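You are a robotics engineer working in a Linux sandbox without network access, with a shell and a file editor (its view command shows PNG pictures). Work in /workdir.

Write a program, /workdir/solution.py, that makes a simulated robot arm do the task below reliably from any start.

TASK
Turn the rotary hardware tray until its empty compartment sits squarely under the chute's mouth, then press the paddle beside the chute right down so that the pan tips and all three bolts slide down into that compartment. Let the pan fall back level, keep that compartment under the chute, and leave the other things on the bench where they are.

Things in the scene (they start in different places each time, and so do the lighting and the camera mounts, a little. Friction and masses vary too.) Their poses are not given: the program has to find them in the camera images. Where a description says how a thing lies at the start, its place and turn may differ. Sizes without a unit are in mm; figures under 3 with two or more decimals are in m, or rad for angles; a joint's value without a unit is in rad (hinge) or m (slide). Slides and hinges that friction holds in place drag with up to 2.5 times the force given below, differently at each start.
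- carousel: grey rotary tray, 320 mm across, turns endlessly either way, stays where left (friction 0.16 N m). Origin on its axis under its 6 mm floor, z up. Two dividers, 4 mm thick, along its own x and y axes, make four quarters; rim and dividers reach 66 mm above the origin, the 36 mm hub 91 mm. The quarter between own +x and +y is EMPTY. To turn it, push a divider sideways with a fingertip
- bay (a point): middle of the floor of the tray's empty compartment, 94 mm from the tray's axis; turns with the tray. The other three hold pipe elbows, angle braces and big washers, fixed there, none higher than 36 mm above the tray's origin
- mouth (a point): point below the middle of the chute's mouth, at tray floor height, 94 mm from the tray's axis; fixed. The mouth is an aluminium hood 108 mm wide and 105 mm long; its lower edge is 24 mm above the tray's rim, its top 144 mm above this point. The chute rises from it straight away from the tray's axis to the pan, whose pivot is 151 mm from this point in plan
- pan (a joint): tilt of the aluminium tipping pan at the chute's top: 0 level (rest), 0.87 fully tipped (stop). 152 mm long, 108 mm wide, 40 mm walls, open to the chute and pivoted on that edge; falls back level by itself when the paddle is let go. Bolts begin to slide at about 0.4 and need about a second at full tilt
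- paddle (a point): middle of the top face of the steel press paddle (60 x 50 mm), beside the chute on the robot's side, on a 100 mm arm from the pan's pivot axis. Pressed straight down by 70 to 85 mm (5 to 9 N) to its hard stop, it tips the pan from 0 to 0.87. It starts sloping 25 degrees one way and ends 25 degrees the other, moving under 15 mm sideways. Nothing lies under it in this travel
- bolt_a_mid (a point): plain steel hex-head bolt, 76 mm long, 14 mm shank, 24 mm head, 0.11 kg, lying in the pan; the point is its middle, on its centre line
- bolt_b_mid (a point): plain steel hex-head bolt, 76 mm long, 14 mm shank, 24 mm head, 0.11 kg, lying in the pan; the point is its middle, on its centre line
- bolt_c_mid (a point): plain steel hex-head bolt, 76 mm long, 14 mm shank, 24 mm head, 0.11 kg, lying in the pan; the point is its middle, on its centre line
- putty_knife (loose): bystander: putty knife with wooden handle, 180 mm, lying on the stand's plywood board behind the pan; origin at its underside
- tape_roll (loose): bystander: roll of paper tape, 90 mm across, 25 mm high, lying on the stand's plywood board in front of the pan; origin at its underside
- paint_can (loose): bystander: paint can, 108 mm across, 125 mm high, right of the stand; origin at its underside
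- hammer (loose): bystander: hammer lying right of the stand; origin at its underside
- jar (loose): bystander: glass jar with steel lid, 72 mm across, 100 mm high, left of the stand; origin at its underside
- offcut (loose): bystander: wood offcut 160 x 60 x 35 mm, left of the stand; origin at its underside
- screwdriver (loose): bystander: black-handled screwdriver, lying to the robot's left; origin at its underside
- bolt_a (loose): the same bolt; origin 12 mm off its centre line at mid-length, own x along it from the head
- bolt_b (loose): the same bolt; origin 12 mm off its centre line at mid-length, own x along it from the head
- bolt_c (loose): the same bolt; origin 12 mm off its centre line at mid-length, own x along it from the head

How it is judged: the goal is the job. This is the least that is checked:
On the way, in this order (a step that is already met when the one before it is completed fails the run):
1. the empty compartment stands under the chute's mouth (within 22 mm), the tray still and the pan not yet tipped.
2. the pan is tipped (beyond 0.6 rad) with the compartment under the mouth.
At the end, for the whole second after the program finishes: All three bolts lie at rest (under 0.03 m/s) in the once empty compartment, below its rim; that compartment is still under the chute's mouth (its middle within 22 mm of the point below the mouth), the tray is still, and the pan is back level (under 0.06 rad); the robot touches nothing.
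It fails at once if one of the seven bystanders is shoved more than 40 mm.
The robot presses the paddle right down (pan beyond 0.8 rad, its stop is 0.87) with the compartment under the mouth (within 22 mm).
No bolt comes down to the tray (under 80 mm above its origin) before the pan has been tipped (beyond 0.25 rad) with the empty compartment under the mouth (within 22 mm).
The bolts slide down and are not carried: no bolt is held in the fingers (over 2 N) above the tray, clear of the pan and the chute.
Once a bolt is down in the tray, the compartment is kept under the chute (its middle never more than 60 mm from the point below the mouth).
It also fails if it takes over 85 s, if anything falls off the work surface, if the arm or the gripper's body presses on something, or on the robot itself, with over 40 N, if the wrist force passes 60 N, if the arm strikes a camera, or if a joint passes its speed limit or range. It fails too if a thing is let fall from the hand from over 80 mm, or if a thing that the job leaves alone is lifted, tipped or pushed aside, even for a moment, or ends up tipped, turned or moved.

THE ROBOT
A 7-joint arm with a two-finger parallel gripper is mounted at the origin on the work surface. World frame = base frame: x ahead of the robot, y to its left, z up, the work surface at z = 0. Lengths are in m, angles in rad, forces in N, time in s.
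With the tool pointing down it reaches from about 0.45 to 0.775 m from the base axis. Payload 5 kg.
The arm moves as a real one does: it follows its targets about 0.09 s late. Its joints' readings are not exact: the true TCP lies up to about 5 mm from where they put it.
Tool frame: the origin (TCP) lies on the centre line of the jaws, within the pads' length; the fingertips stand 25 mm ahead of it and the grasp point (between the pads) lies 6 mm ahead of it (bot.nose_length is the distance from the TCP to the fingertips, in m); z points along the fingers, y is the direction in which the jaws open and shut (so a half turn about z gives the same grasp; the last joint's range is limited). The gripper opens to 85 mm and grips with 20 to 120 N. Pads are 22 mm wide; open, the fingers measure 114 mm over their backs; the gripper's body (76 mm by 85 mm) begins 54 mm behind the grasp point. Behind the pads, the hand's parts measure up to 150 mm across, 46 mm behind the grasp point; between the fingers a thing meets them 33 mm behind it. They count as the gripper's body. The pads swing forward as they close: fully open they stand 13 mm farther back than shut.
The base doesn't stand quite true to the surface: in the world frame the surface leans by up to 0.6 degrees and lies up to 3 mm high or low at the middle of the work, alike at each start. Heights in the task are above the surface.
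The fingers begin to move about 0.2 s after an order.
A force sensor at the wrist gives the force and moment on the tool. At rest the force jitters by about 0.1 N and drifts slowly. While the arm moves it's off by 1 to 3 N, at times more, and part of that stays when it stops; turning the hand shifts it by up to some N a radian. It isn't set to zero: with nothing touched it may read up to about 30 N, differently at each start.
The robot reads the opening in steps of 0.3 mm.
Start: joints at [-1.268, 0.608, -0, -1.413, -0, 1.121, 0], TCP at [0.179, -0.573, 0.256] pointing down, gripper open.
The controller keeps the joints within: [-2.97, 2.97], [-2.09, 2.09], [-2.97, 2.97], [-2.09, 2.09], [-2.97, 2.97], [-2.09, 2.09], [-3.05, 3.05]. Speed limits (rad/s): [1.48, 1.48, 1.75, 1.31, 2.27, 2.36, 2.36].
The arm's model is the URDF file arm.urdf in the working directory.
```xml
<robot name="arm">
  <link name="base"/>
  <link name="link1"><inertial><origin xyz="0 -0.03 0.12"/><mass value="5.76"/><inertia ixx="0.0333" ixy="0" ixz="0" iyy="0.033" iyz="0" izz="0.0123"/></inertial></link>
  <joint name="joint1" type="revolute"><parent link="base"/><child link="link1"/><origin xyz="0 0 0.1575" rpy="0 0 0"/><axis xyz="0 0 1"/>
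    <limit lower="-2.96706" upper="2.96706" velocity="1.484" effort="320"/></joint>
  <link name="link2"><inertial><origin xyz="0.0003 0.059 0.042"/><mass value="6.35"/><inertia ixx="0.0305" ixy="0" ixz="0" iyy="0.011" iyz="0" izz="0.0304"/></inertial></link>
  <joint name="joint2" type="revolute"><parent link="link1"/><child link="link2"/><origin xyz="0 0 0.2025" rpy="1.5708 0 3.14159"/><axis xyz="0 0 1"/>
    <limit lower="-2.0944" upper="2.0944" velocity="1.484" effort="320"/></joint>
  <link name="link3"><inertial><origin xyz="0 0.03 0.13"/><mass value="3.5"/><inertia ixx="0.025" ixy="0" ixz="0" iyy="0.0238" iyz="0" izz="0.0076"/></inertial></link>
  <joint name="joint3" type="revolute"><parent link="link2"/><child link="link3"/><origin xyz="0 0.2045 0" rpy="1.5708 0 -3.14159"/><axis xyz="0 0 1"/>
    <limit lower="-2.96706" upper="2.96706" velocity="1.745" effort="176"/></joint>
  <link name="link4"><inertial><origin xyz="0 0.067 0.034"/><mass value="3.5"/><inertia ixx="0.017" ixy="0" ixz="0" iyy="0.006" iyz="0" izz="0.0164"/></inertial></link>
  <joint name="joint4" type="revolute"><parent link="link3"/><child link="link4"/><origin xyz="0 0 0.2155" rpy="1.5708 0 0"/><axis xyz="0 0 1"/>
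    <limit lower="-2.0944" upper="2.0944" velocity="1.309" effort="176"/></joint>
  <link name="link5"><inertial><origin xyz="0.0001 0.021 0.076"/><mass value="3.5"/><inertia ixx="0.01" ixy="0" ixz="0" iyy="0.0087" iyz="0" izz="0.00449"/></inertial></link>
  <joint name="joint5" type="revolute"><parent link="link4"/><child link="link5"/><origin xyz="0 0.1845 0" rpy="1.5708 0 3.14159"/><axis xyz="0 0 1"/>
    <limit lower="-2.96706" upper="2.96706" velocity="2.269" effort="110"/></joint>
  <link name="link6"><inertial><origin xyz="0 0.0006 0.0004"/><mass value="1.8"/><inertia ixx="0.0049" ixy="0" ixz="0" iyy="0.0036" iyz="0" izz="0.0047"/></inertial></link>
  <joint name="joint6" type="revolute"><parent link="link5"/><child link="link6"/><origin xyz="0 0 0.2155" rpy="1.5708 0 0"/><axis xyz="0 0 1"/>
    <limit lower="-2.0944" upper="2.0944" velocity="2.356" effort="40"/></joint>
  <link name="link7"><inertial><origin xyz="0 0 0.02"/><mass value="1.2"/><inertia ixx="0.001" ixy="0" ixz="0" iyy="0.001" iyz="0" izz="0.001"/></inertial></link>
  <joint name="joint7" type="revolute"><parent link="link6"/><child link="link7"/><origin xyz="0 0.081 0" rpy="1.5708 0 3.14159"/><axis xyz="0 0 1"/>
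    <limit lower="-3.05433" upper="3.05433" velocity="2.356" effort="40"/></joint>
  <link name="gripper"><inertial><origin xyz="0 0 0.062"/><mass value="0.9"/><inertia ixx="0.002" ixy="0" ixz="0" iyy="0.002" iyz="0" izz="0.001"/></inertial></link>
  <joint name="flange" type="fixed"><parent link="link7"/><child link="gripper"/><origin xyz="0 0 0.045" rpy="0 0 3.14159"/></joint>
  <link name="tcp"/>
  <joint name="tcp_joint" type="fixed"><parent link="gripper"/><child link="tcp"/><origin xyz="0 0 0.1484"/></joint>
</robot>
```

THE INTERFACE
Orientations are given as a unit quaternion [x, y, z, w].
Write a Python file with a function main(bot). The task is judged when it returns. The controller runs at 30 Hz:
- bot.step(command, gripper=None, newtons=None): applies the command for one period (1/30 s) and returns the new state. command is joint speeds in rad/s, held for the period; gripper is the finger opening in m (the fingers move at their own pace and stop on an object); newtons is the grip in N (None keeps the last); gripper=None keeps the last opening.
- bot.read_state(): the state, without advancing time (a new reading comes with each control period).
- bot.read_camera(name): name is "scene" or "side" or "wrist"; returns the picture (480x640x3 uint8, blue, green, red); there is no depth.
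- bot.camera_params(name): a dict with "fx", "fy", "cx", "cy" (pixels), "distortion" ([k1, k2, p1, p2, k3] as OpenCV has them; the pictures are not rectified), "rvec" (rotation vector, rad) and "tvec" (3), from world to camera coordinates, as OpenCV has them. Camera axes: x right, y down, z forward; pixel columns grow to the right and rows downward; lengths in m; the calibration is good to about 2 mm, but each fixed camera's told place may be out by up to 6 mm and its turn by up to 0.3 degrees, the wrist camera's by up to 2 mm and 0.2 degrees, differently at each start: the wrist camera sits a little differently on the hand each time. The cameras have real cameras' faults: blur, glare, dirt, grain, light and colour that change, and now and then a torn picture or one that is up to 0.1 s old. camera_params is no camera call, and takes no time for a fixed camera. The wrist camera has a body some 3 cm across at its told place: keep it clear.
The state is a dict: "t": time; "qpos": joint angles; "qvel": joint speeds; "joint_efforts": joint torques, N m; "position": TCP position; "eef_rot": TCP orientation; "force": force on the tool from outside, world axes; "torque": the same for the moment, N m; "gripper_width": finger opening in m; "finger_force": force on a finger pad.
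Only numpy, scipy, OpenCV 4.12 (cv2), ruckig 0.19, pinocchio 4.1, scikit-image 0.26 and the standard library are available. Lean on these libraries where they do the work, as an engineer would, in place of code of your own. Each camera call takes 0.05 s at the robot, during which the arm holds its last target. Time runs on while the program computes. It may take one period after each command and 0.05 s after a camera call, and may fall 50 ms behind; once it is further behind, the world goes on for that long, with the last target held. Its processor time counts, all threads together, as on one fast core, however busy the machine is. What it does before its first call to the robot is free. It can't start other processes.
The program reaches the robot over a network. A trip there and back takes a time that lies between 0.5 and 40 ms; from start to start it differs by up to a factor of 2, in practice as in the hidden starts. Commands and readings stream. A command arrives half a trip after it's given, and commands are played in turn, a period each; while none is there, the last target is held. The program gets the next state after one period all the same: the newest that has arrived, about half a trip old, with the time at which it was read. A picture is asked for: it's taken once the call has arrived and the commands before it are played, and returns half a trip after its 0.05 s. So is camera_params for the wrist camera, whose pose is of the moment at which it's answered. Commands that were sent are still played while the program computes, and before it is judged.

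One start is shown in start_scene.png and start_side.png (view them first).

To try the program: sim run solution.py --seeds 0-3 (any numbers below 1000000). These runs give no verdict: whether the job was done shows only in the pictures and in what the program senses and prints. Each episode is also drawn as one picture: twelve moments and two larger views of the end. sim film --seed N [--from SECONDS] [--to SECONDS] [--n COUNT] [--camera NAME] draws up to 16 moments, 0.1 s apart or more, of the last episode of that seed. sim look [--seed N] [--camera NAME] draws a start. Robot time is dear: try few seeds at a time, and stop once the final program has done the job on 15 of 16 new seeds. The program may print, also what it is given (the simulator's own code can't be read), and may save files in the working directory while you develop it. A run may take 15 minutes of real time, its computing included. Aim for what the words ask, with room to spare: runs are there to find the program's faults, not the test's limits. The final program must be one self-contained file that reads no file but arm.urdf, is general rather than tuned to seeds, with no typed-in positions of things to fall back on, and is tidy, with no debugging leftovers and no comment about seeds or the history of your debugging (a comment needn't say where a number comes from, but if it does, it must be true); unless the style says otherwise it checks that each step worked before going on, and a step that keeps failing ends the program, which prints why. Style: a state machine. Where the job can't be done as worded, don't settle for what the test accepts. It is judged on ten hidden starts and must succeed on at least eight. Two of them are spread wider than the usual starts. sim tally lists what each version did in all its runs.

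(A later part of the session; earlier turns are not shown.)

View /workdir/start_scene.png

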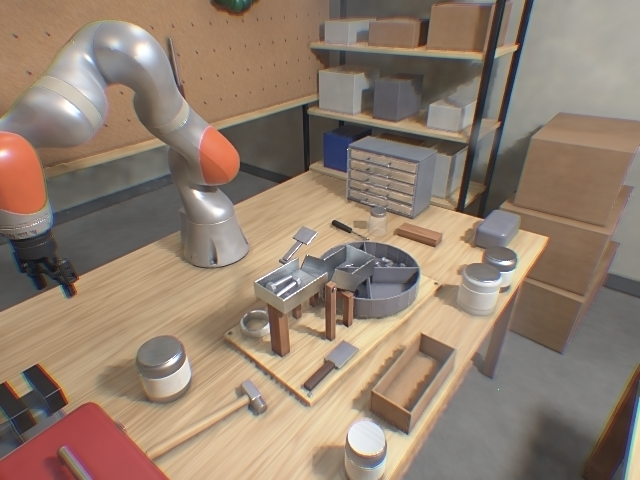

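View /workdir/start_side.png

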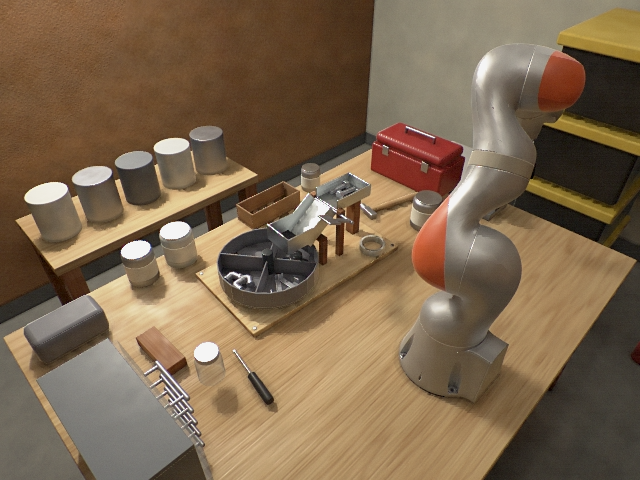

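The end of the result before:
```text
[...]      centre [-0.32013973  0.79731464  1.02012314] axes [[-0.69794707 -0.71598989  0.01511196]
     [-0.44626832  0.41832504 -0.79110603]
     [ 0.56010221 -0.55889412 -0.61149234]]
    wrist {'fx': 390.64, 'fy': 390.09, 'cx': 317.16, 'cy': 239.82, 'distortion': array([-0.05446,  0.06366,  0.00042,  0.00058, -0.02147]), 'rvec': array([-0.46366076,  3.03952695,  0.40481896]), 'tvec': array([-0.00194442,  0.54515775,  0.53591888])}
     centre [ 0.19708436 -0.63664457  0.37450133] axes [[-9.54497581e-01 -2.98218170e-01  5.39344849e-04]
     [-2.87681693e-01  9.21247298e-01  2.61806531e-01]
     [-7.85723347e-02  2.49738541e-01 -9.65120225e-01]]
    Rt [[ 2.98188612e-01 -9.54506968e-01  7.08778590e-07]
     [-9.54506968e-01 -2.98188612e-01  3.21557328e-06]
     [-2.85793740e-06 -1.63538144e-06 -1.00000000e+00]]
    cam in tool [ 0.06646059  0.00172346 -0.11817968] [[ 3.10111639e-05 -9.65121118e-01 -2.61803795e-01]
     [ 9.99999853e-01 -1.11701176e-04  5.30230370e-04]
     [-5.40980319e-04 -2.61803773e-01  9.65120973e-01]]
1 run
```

```bash
cd /workdir; cat > dev/base.py <<'E'
import numpy as np, cv2, pinocchio as pin, pickle, time
from scipy.spatial.transform import Rotation
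from ruckig import Ruckig, InputParameter, Trajectory
DT=1/30
VMAX=np.array([1.48,1.48,1.75,1.31,2.27,2.36,2.36])
def down(yaw):
    c,s=np.cos(yaw),np.sin(yaw)
    return np.array([[c,s,0],[s,-c,0],[0,0,-1.]])
class Arm:
    def __init__(s,bot):
        s.m=pin.buildModelFromUrdf('arm.urdf'); s.d=s.m.createData(); s.f=s.m.getFrameId('tcp'); s.bot=bot
        s.state=bot.read_state(); s.q=np.array(s.state['qpos'])
    def fk(s,q):
        pin.framesForwardKinematics(s.m,s.d,q); T=s.d.oMf[s.f]; return T.translation.copy(),T.rotation.copy()
    def ik(s,p,R,q):
        q=q.copy(); free=[0,1,3,4,5,6]
        for _ in range(100):
            pp,RR=s.fk(q); e=np.r_[p-pp,pin.log3(R@RR.T)]
            if np.linalg.norm(e)<1e-5: return q
            J=pin.computeFrameJacobian(s.m,s.d,q,s.f,pin.LOCAL_WORLD_ALIGNED)[:,free]
            dq=np.linalg.solve(J.T@J+1e-5*np.eye(6),J.T@e); q[free]+=dq*min(1,0.3/abs(dq).max())
        raise RuntimeError('ik')
    def send(s,q,**k):
        s.state=s.bot.step((q-s.q)/DT,**k); s.q=q
    def wait(s,t,**k):
        for _ in range(round(t/DT)): s.send(s.q,**k)
    def movej(s,q):
        i=InputParameter(7); i.current_position=list(s.q); i.target_position=list(q); i.max_velocity=list(0.6*VMAX); i.max_acceleration=[2.]*7; i.max_jerk=[10.]*7
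        tr=Trajectory(7); Ruckig(7).calculate(i,tr)
        for t in np.arange(DT,tr.duration+DT,DT): s.send(np.array(tr.at_time(min(t,tr.duration))[0]))
    def go(s,p,yaw): s.movej(s.ik(np.array(p),down(yaw),s.q))
E
cat dev/base.py > dev/p1.py; cat >> dev/p1.py <<'E'
def main(bot):
    a=Arm(bot); out=[]
    def snap(n):
        out.append((n,bot.read_camera(n),bot.camera_params(n),bot.read_state()))
    for k in range(2): snap('scene'); snap('side')
    a.wait(0.1,gripper=0.0)
    a.go([0.179,-0.573,0.47],-1.268)
    for p,y in [([0.56,-0.12,0.5],0),([0.6,0.1,0.5],0),([0.48,0.0,0.47],0),([0.62,0.12,0.36],0)]:
        a.go(p,y); a.wait(0.4); snap('wrist'); snap('wrist'); print(a.state['t'],a.state['position'],a.state['qpos']-a.q,a.state['force'])
    pickle.dump(out,open('dev/data/s_%d.pkl'%(time.time()*1000),'wb'))
E
sim run dev/p1.py --seeds 0-3; ls -la dev/data
```

```text
seed 0: ran (10.27 s)
  peaks (forces smoothed over 0.04 s; joint_speed as a share of its limit): {'wrist_N': 2.51, 'joint_speed': 0.6}
  printed:
    3.8083 [ 0.55999629 -0.11999569  0.49999798] [ 1.97248489e-06  1.77725992e-06 -3.38739740e-06 -1.18824361e-06
      1.59972613e-06  2.43177295e-06 -3.08464138e-06] [ -0.22577741   6.48729509 -14.53971756]
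    5.4167 [0.59999888 0.10000212 0.50000004] [ 1.84034669e-06  1.50679739e-06 -2.41436984e-06 -2.35729187e-06
      4.73985057e-07  2.37571130e-06 -5.13570710e-06] [ -0.0220439    6.39939107 -14.32663487]
    7.225 [ 4.80000072e-01 -2.35353686e-06  4.70002045e-01] [-1.86370367e-06  1.24308023e-06 -3.30686124e-06  2.32786471e-06
      6.86337796e-07  4.48039273e-06 -5.42096013e-06] [ -0.09987216   6.73083186 -14.384884  ]
    8.8667 [0.61999948 0.12000091 0.35999935] [ 5.62133331e-08  4.10332778e-06 -5.80828584e-07  2.40365097e-08
     -1.15390702e-06  4.03969993e-06 -4.54832787e-06] [ -0.04552002   6.45876677 -14.37211786]
seed 1: ran (10.27 s)
  peaks (forces smoothed over 0.04 s; joint_speed as a share of its limit): {'wrist_N': 2.5, 'joint_speed': 0.6}
  printed:
    3.8083 [ 0.55999913 -0.11999487  0.49999965] [ 2.07249240e-06  1.93045194e-06  7.02800825e-07  3.21288410e-06
     -4.43576793e-07 -3.08984657e-06  2.72454495e-06] [ 2.30613724 -4.89834614 -3.76072422]
    5.4167 [0.60000042 0.10000451 0.50000313] [ 1.96209541e-06  2.26387834e-07  1.81124919e-06  3.46821322e-06
      8.65870949e-07 -4.93387675e-07  6.69624466e-07] [ 2.33321443 -4.87505428 -3.62495682]
    7.2167 [ 4.80000385e-01 -1.82351124e-06  4.70003713e-01] [-9.75084013e-07 -4.49114729e-06 -1.17395897e-06 -3.90062829e-07
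     -2.44026324e-06 -1.95264615e-06  2.88540469e-08] [ 2.43850627 -4.59976199 -3.66445942]
    8.8583 [0.6200012  0.12000196 0.36000261] [-1.61734526e-06  2.07852334e-07  1.07598989e-06  2.06236897e-06
      2.17638558e-06 -2.78319235e-07 -3.55886401e-06] [ 2.11082236 -4.99433451 -3.65162318]
seed 2: ran (10.26 s)
  peaks (forces smoothed over 0.04 s; joint_speed as a share of its limit): {'wrist_N': 2.51, 'joint_speed': 0.6}
  printed:
    3.8083 [ 0.55999699 -0.11999642  0.49999932] [-1.00266310e-06 -9.11229928e-07 -1.60712331e-06 -1.70143106e-06
      2.75383280e-06 -2.43784072e-06 -8.94315488e-07] [ -0.38286814  -2.20009235 -12.33836076]
    5.4083 [0.60000169 0.1000008  0.49999903] [-3.92234746e-06  3.72925646e-06  1.50712269e-06 -1.49808379e-06
      3.06449104e-07 -5.06852233e-06 -1.52128288e-06] [ -0.48984023  -2.0740392  -12.25497295]
    7.2167 [ 4.80001900e-01 -2.09798651e-06  4.70002063e-01] [-2.69856465e-06  4.53071210e-07 -7.72732125e-07  1.42363733e-06
     -1.08009755e-06 -3.49459858e-06 -1.26236342e-06] [ -0.38172192  -1.93963471 -12.19406339]
    8.8583 [0.62000083 0.1199978  0.36000229] [-3.59991884e-06 -2.82767047e-06 -2.98785621e-06 -3.62069205e-06
     -1.99346098e-07 -3.24652009e-06  8.22037086e-07] [ -0.54654213  -2.20983197 -12.28108579]
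seed 3: ran (10.27 s)
  peaks (forces smoothed over 0.04 s; joint_speed as a share of its limit): {'wrist_N': 2.51, 'joint_speed': 0.6}
  printed:
    3.8083 [ 0.5599966  -0.1199979   0.50000041] [-1.44156392e-06 -8.09090194e-07 -5.64118193e-07  1.17786585e-06
     -3.68580429e-06  4.25862084e-07 -1.86035222e-06] [ 3.01331173 -0.10716982  0.0797007 ]
    5.4167 [0.60000019 0.09999953 0.50000268] [-1.78699019e-06 -2.03395883e-06 -1.92131430e-06 -1.12671066e-06
     -2.41487717e-06 -1.55713770e-06 -8.54131239e-07] [ 3.0936385  -0.11169939  0.0268465 ]
    7.225 [ 4.80000082e-01 -1.79474741e-06  4.70001268e-01] [-1.72352904e-06  1.50895804e-06  9.27801894e-07  7.01420500e-07
     -4.47628425e-06  2.76083110e-06 -2.60677476e-06] [2.91237529 0.14251075 0.02291027]
    8.8583 [0.62000023 0.12000288 0.36000141] [ 1.13362900e-06  8.18579917e-07  2.09977171e-06 -7.27373184e-09
     -2.20878534e-06 -5.39920417e-08 -2.20139577e-06] [ 2.92804836 -0.08156961 -0.10269809]
seed 0 drawn, picture: /workdir/pics/film_5_0.png
seed 1 drawn, picture: /workdir/pics/film_5_1.png
seed 2 drawn, picture: /workdir/pics/film_5_2.png
seed 3 drawn, picture: /workdir/pics/film_5_3.png
4 run
total 43256
drwxr-xr-x 2 agent agent     4096 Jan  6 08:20 .
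drwxr-xr-x 3 agent agent     4096 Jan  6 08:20 ..
-rw-r--r-- 1 agent agent 11069328 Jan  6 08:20 s_1799223646579.pkl
-rw-r--r-- 1 agent agent 11069328 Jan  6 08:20 s_1799223646815.pkl
-rw-r--r-- 1 agent agent 11069328 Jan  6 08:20 s_1799223646879.pkl
-rw-r--r-- 1 agent agent 11069328 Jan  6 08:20 s_1799223647293.pkl
```

```bash
cd /workdir; python3 -c "
import cv2,pickle,glob
rows=[]
for f in sorted(glob.glob('dev/data/s_*')):
    d=pickle.load(open(f,'rb')); print(f,d[4][3]['force']); rows.append(cv2.hconcat([d[i][1] for i in (4,6,8,10)]))
cv2.imwrite('z.png',cv2.vconcat(rows[:2]));cv2.imwrite('z2.png',cv2.vconcat(rows[2:]))"
```

View /workdir/z.png

View /workdir/z2.png

```text
dev/data/s_1799223646579.pkl [ 2.43269296 -4.85509817 -3.71866781]
dev/data/s_1799223646815.pkl [ 2.87368052 -0.08073353  0.10065183]
dev/data/s_1799223646879.pkl [ -0.37325992  -2.30167909 -12.26860124]
dev/data/s_1799223647293.pkl [ -0.1772353    6.4792892  -14.45964955]
```

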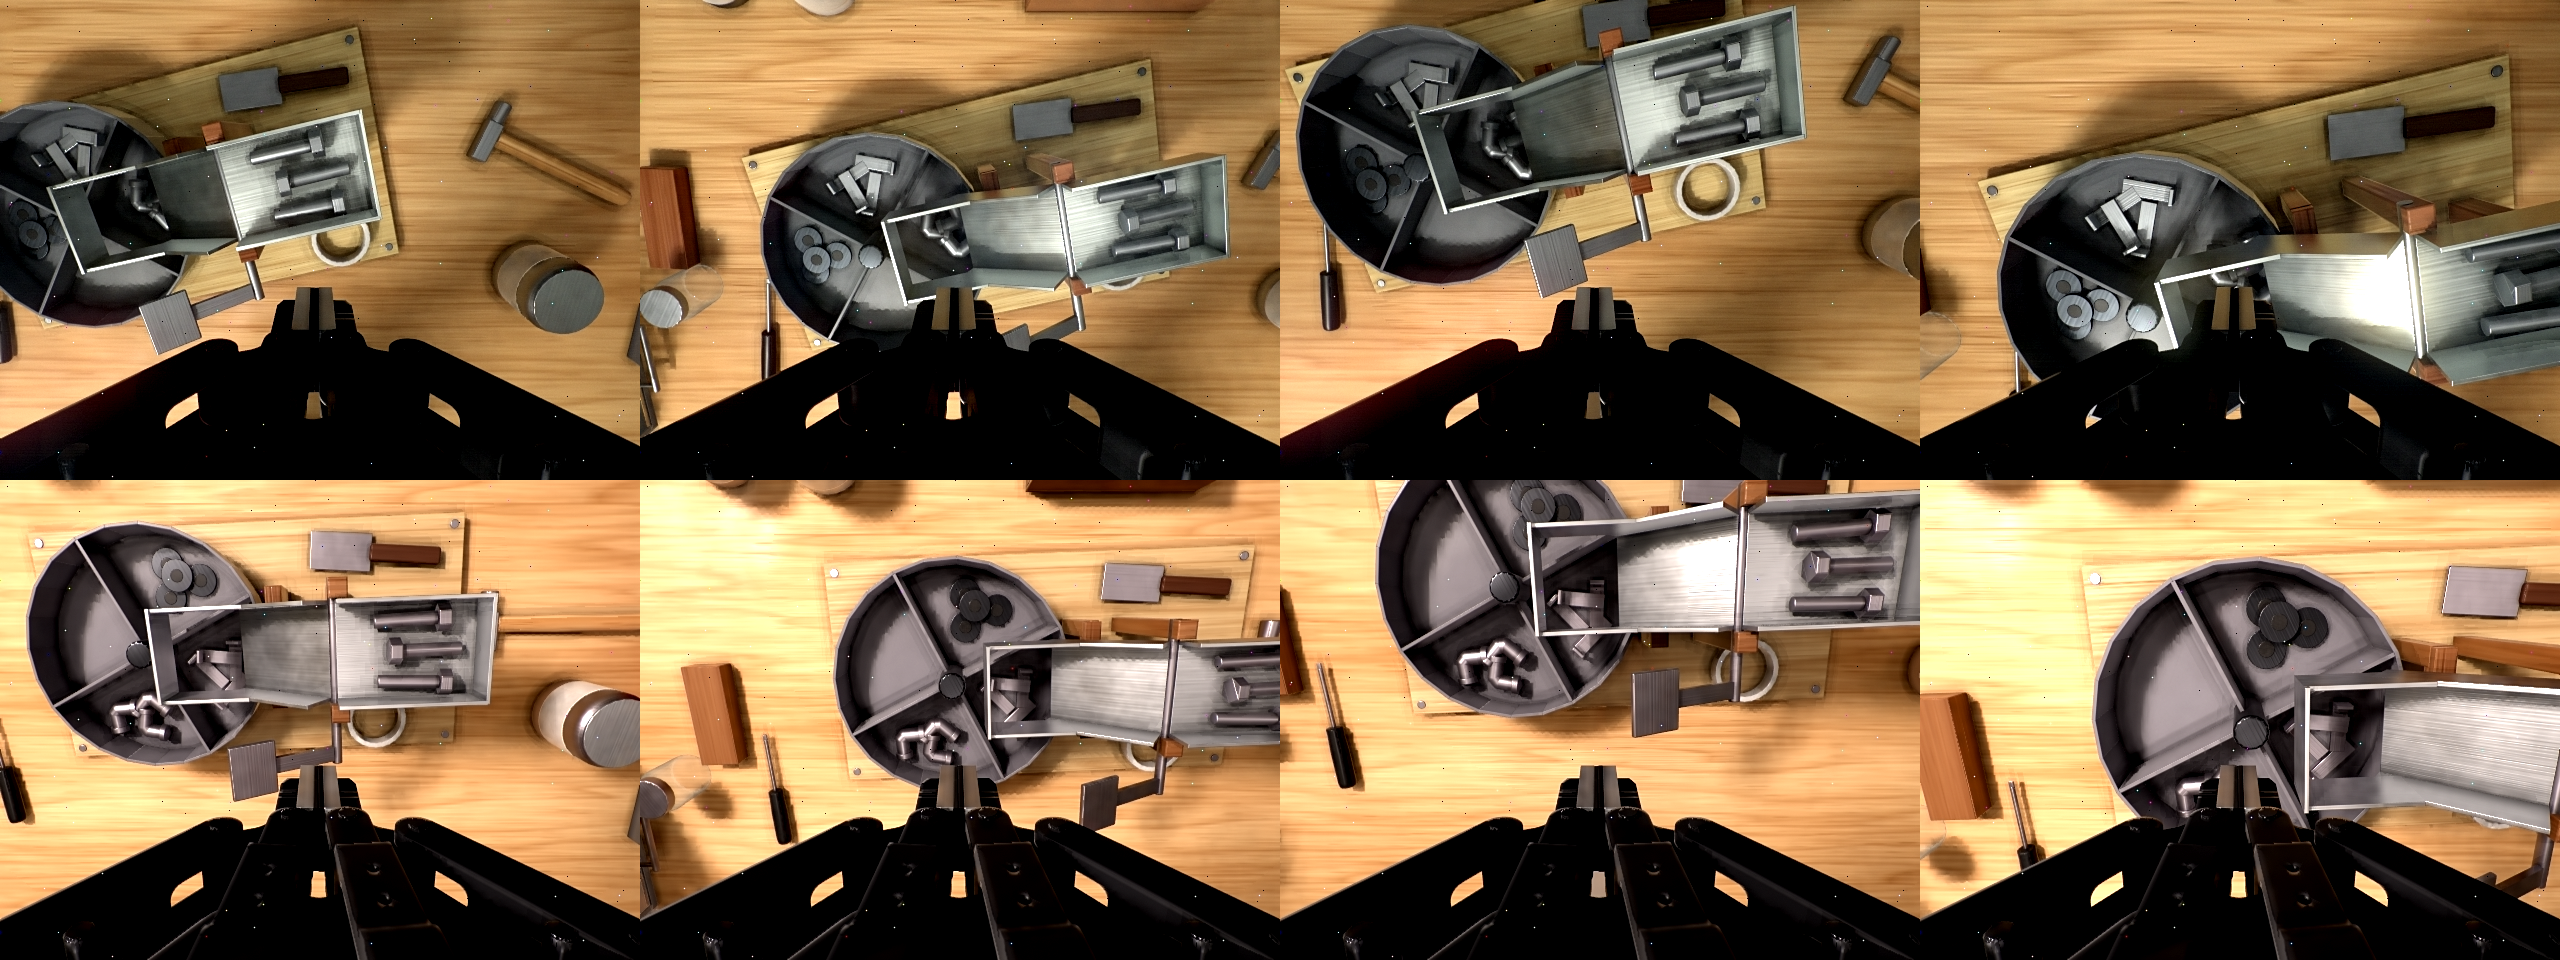

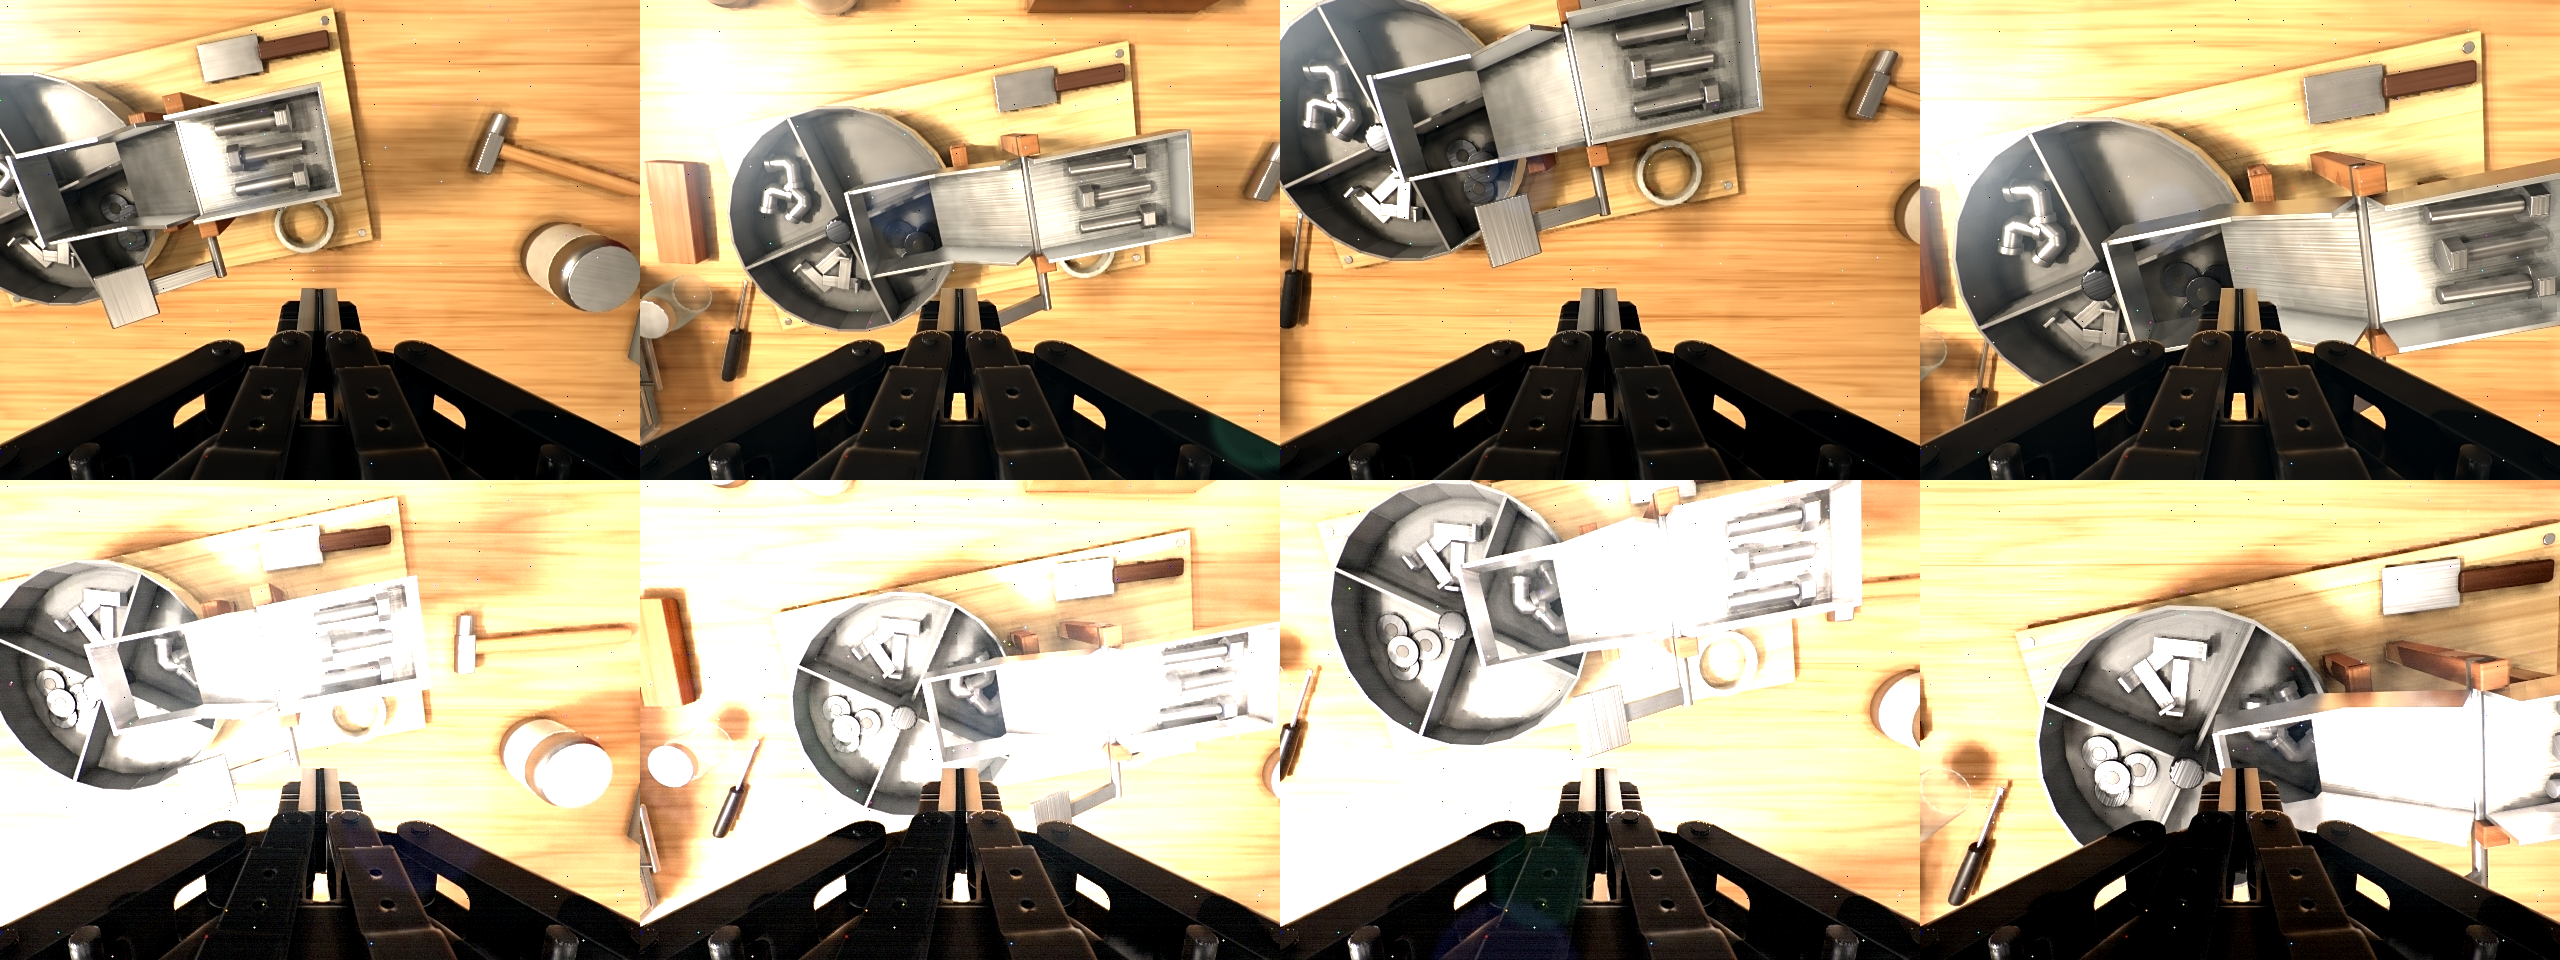

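```bash
cd /workdir; cd dev/data; mv s_1799223646579.pkl s1.pkl; mv s_1799223646815.pkl s3.pkl; mv s_1799223646879.pkl s2.pkl; mv s_1799223647293.pkl s0.pkl; cd ../..; python3 -c "
import cv2,pickle,glob
d=pickle.load(open('dev/data/s3.pkl','rb'))
for i in (4,6,8): cv2.imwrite(f'z{i}.png',cv2.resize(d[i][1][:360],None,fx=3,fy=3,interpolation=cv2.INTER_CUBIC))"
```

View /workdir/z4.png

View /workdir/z6.png

View /workdir/z8.png

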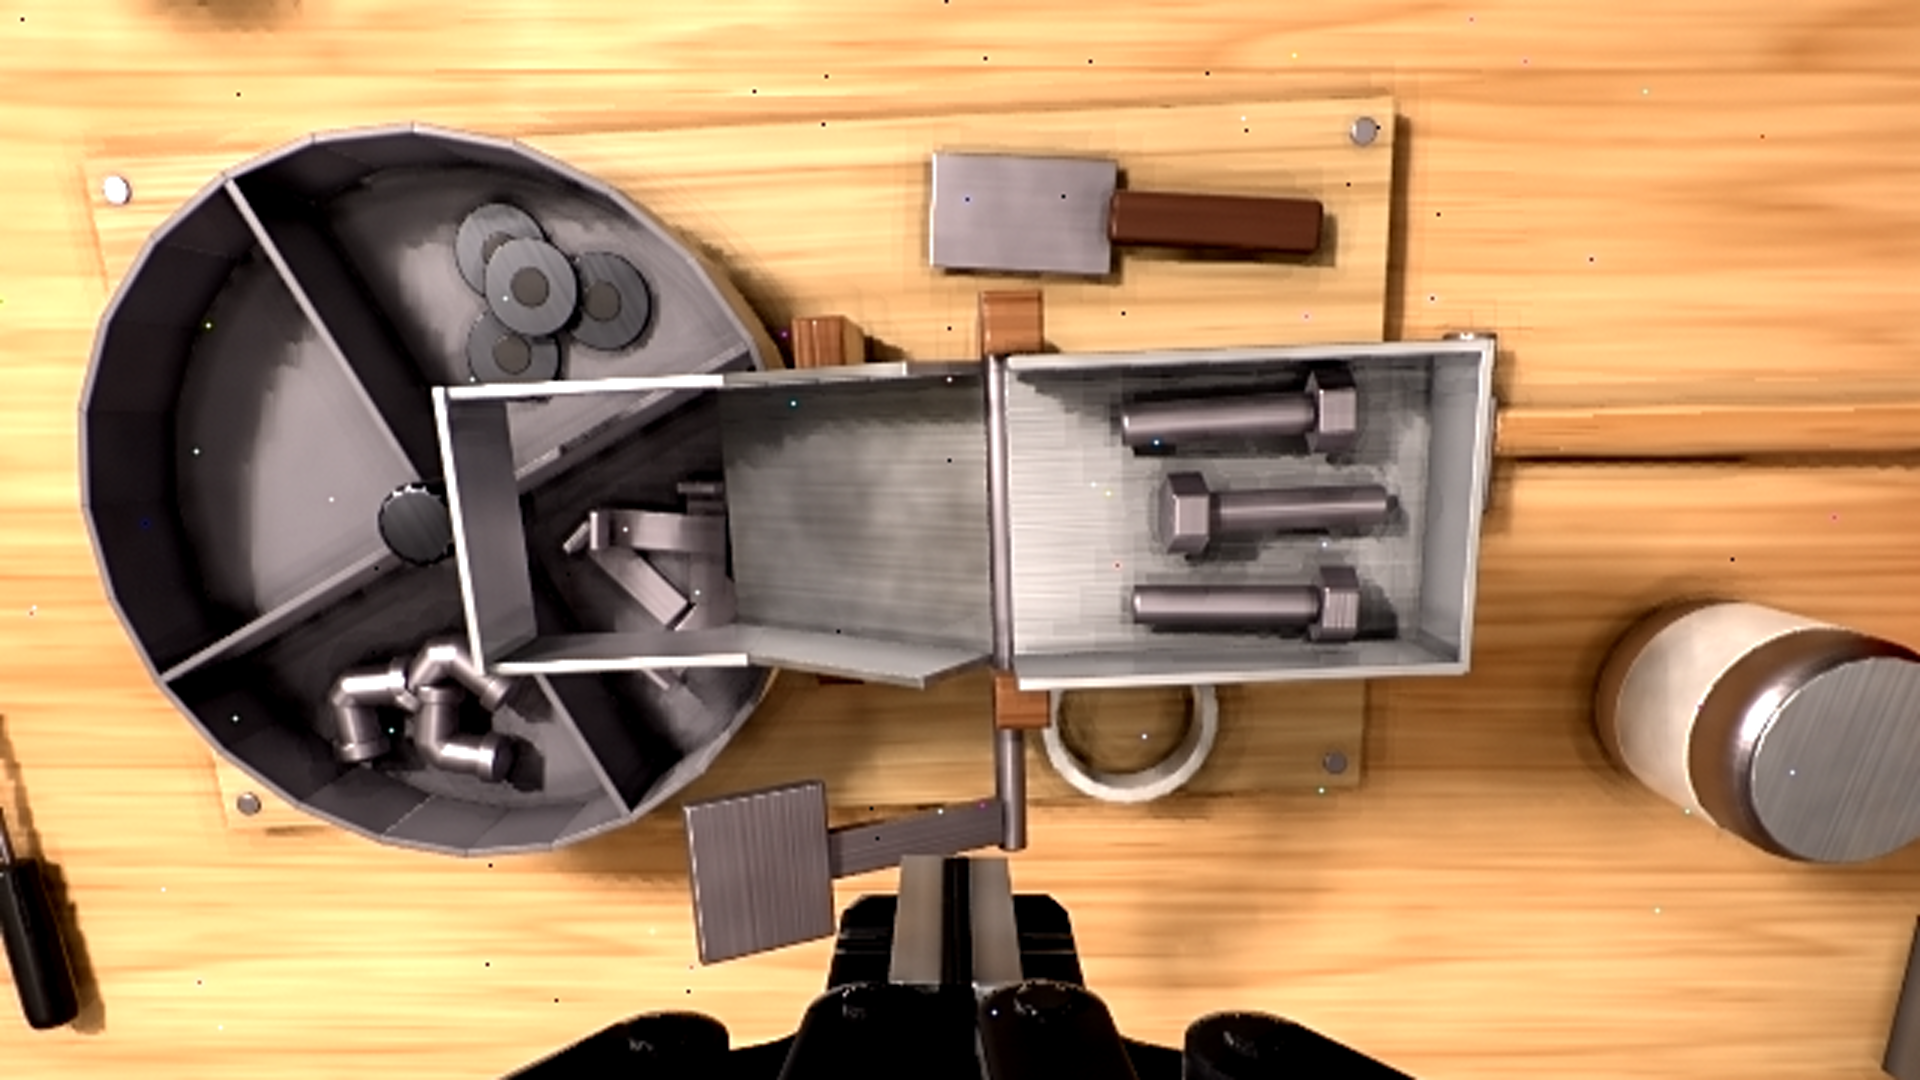

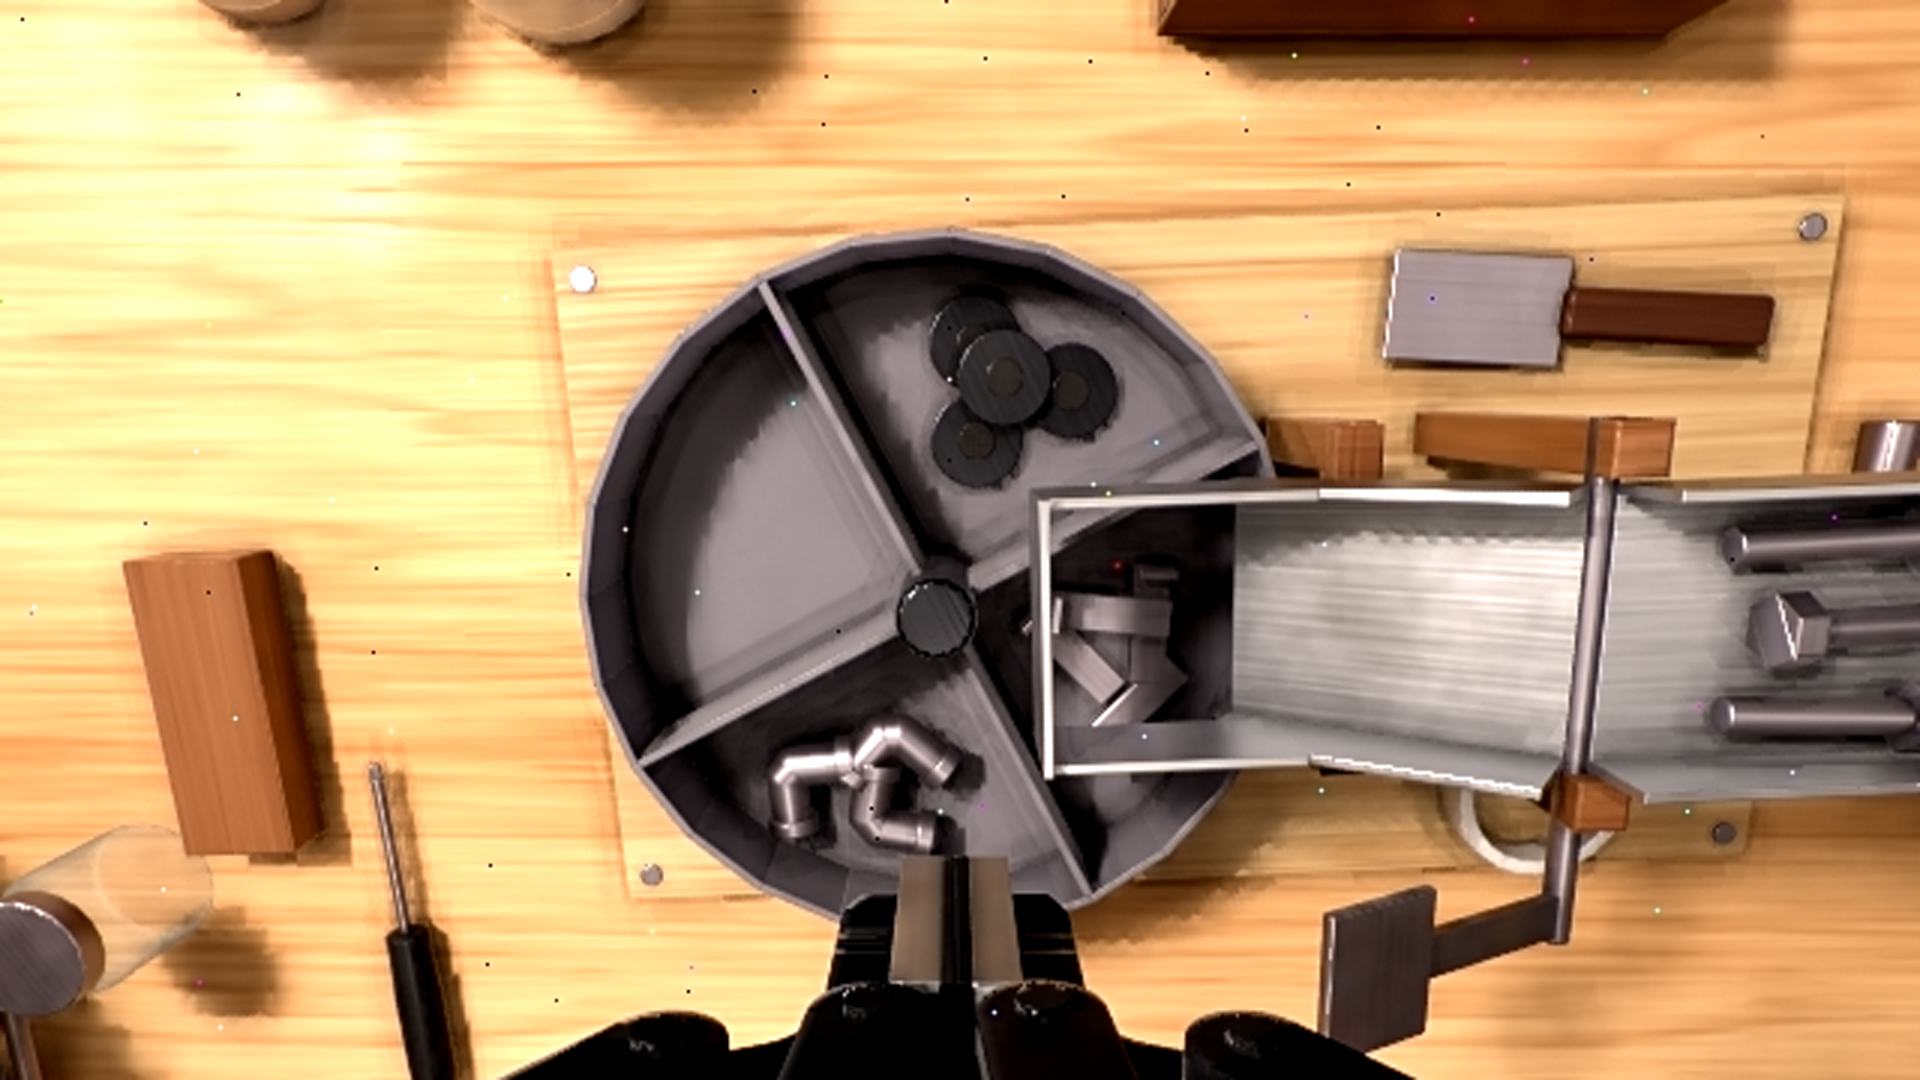

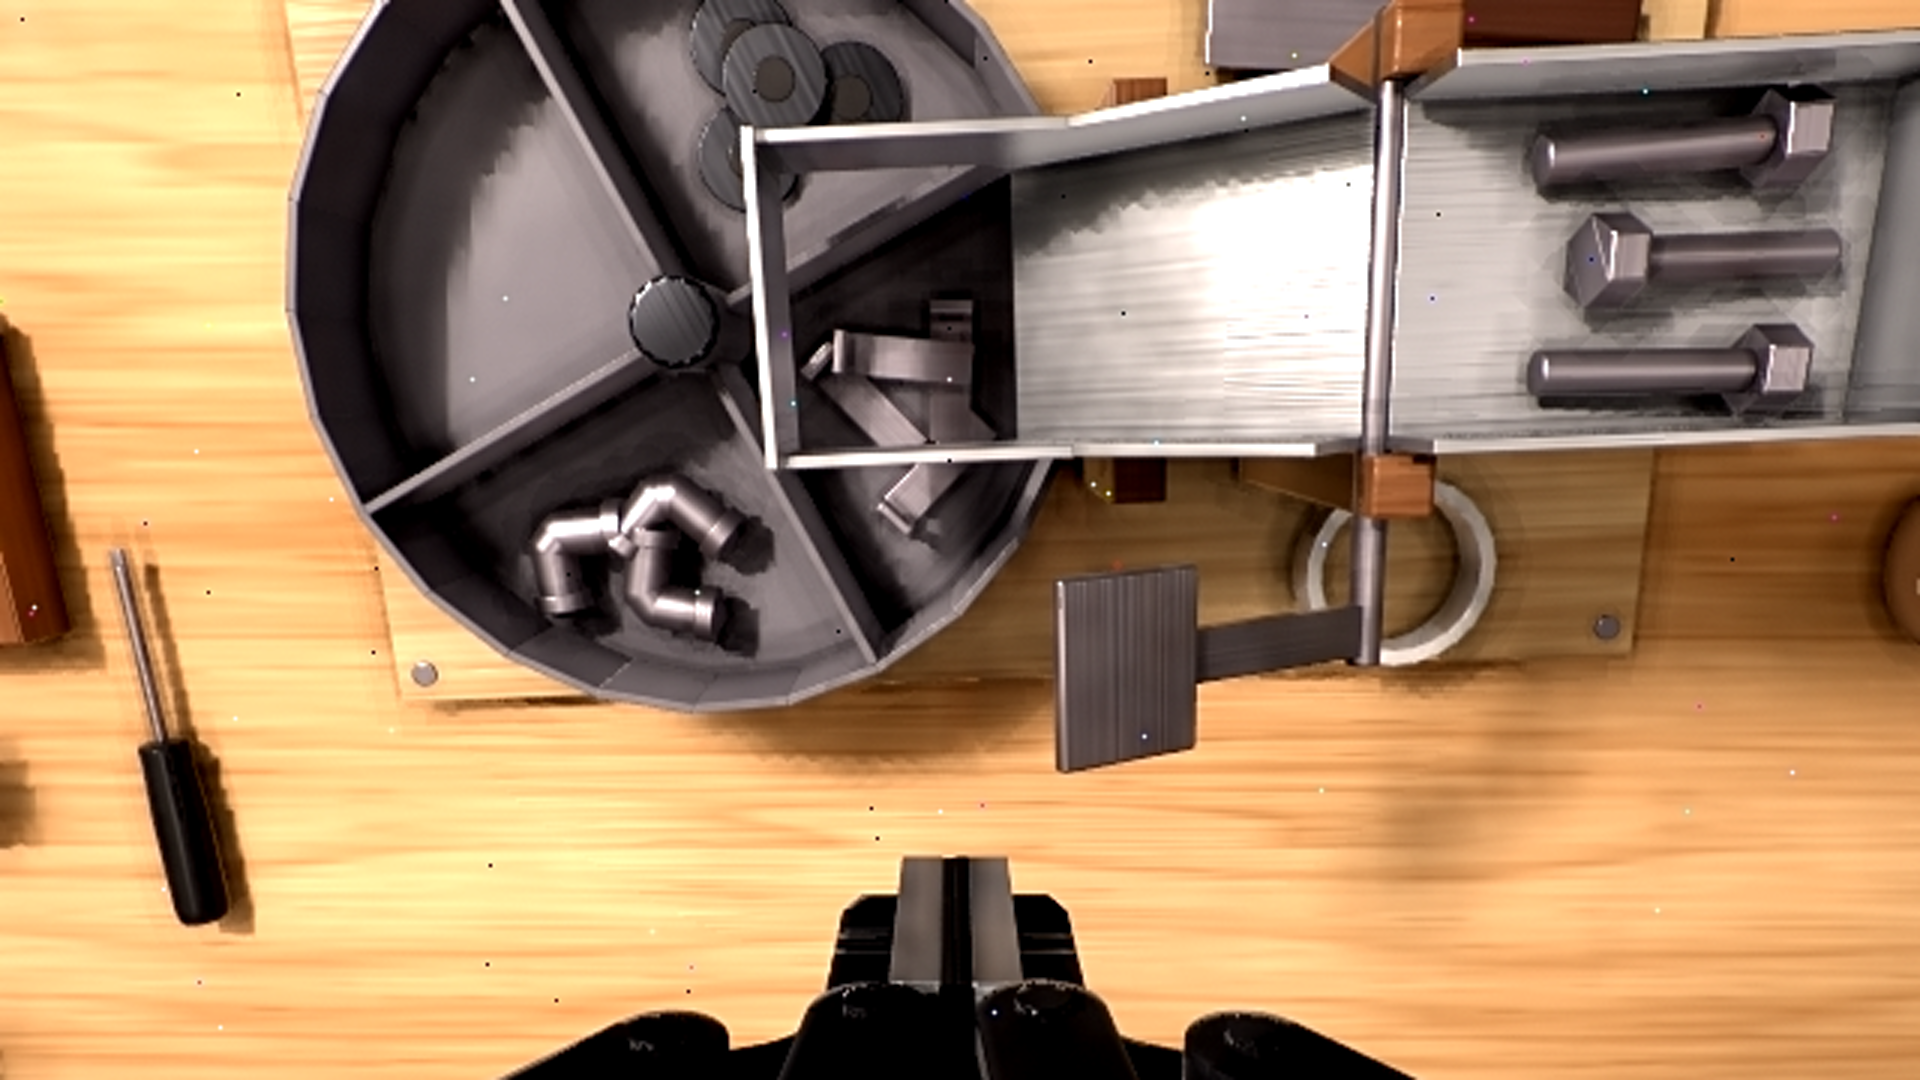

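```bash
cd /workdir; cat > dev/tri.py <<'E'
import cv2,pickle,numpy as np
np.set_printoptions(precision=1,suppress=True)
d=pickle.load(open('dev/data/s3.pkl','rb'))
def ray(i,uv):
    p=d[i][2];K=np.array([[p['fx'],0,p['cx']],[0,p['fy'],p['cy']],[0,0,1]])
    uv=(np.array(uv,float)+.5)/3-.5
    n=cv2.undistortPoints(uv.reshape(1,1,2),K,p['distortion']).ravel();R=cv2.Rodrigues(p['rvec'])[0]
    v=R.T@np.r_[n,1];return -R.T@p['tvec'],v/np.linalg.norm(v)
def tri(o):
    A=0;b=0;rs=[ray(i,u) for i,u in zip((4,6,8),o) if u]
    for c,v in rs: M=np.eye(3)-np.outer(v,v);A=A+M;b=b+M@c
    x=np.linalg.solve(A,b);return x,max(np.linalg.norm(np.cross(x-c,v)) for c,v in rs)
P=dict(hub=[(420,523),(937,617),(673,321)],
hoodFar=[(434,388),(1039,499),(741,127)],hoodNear=[(474,672),(1044,778),(767,468)],
hood2Far=[(722,376),(1320,490),(1068,117)],hood2Near=[(747,664),(1310,765),(1072,455)],
chTopFar=[(906,364),(1568,493),(1328,65)],chTopNear=[(922,686),(1540,798),(1316,455)],
panFar0=[(1008,356),(1684,492),(1458,53)],panNear0=[(1020,688),(1645,802),(1435,451)],
panFar1=[(1494,338),None,None],
lipFar=[(722,398),(1235,505),(1012,175)],lipNear=[(736,624),(1233,712),(1018,440)],
padA=[(685,806),(1324,914),(1056,581)],padB=[(823,781),(1434,885),(1196,565)],padC=[(835,934),(1425,1033),(1195,748)],padD=[(702,964),None,(1059,772)],
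shaft=[(1014,848),(1557,942),(1366,663)],
div1=[(165,680),(641,765),(368,510)],div2=[(630,812),(1091,895),(875,665)],div3=[(228,180),(764,285),None],
sc1=[(117,189),(582,279),None],sc2=[(1363,130),(1812,226),None],sc3=[(1335,762),(1723,832),(1606,627)],sc4=[(248,803),(651,874),(424,673)],
b2=[(1393,96),(1843,195),None],b3=[(1360,785),(1745,853),(1632,652)],b4=[(229,828),(630,897),(402,700)])
X={k:tri(v) for k,v in P.items() if sum(u is not None for u in v)>1}
o=X['hub'][0].copy();o[2]=0;print(o*1000)
u=X['sc2'][0]-X['sc1'][0]+X['sc3'][0]-X['sc4'][0];a=np.arctan2(u[1],u[0]);print(np.degrees(a))
R=np.array([[np.cos(a),np.sin(a),0],[-np.sin(a),np.cos(a),0],[0,0,1]])
for k,(x,e) in X.items(): print(k,R@(x-o)*1000,round(e*1000,1))
for uv in [(1494,338),(1468,672)]:
    c,v=ray(4,uv);z=X['panFar0'][0][2];print(R@(c+v*(z-c[2])/v[2]-o)*1000)
E
python3 dev/tri.py
```

```text
[577.9 104.7   0. ]
-87.68384874509778
hub [  0.    0.  119.8] 0.6
hoodFar [ 40.9  53.3 181.3] 0.4
hoodNear [ 40.7 -53.7 181.9] 1.5
hood2Far [145.5  52.5 178.6] 0.4
hood2Near [145.5 -54.3 179. ] 0.4
chTopFar [213.9  52.5 226.7] 0.5
chTopNear [214.3 -54.7 226.4] 0.6
panFar0 [246.5  52.5 236.4] 0.8
panNear0 [247.4 -54.6 234.6] 0.7
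lipFar [130.8  45.  113.4] 3.6
lipNear [130.3 -50.1 112.8] 0.5
padA [133.  -87.9 244.8] 0.8
padB [178.  -86.8 227.1] 0.5
padC [ 178.3 -145.5  228.7] 0.6
padD [ 133.4 -145.8  247.2] 0.0
shaft [ 245.4 -129.   191.2] 0.9
div1 [-141.3  -68.    96.8] 0.9
div2 [  67.8 -142.7   95. ] 1.4
div3 [-66.3 141.1 101.1] 1.1
sc1 [-166.8  155.9   19.1] 0.8
sc2 [426.  156.6  20.7] 0.8
sc3 [ 427.1 -155.4   17.1] 0.5
sc4 [-165.7 -154.8   18.5] 0.7
b2 [439.6 170.4  19.5] 1.4
b3 [ 441.5 -168.9   16.7] 0.6
b4 [-179.  -168.3   18.7] 0.4
[398.8  53.3 236.4]
[398.2 -54.2 236.4]
```

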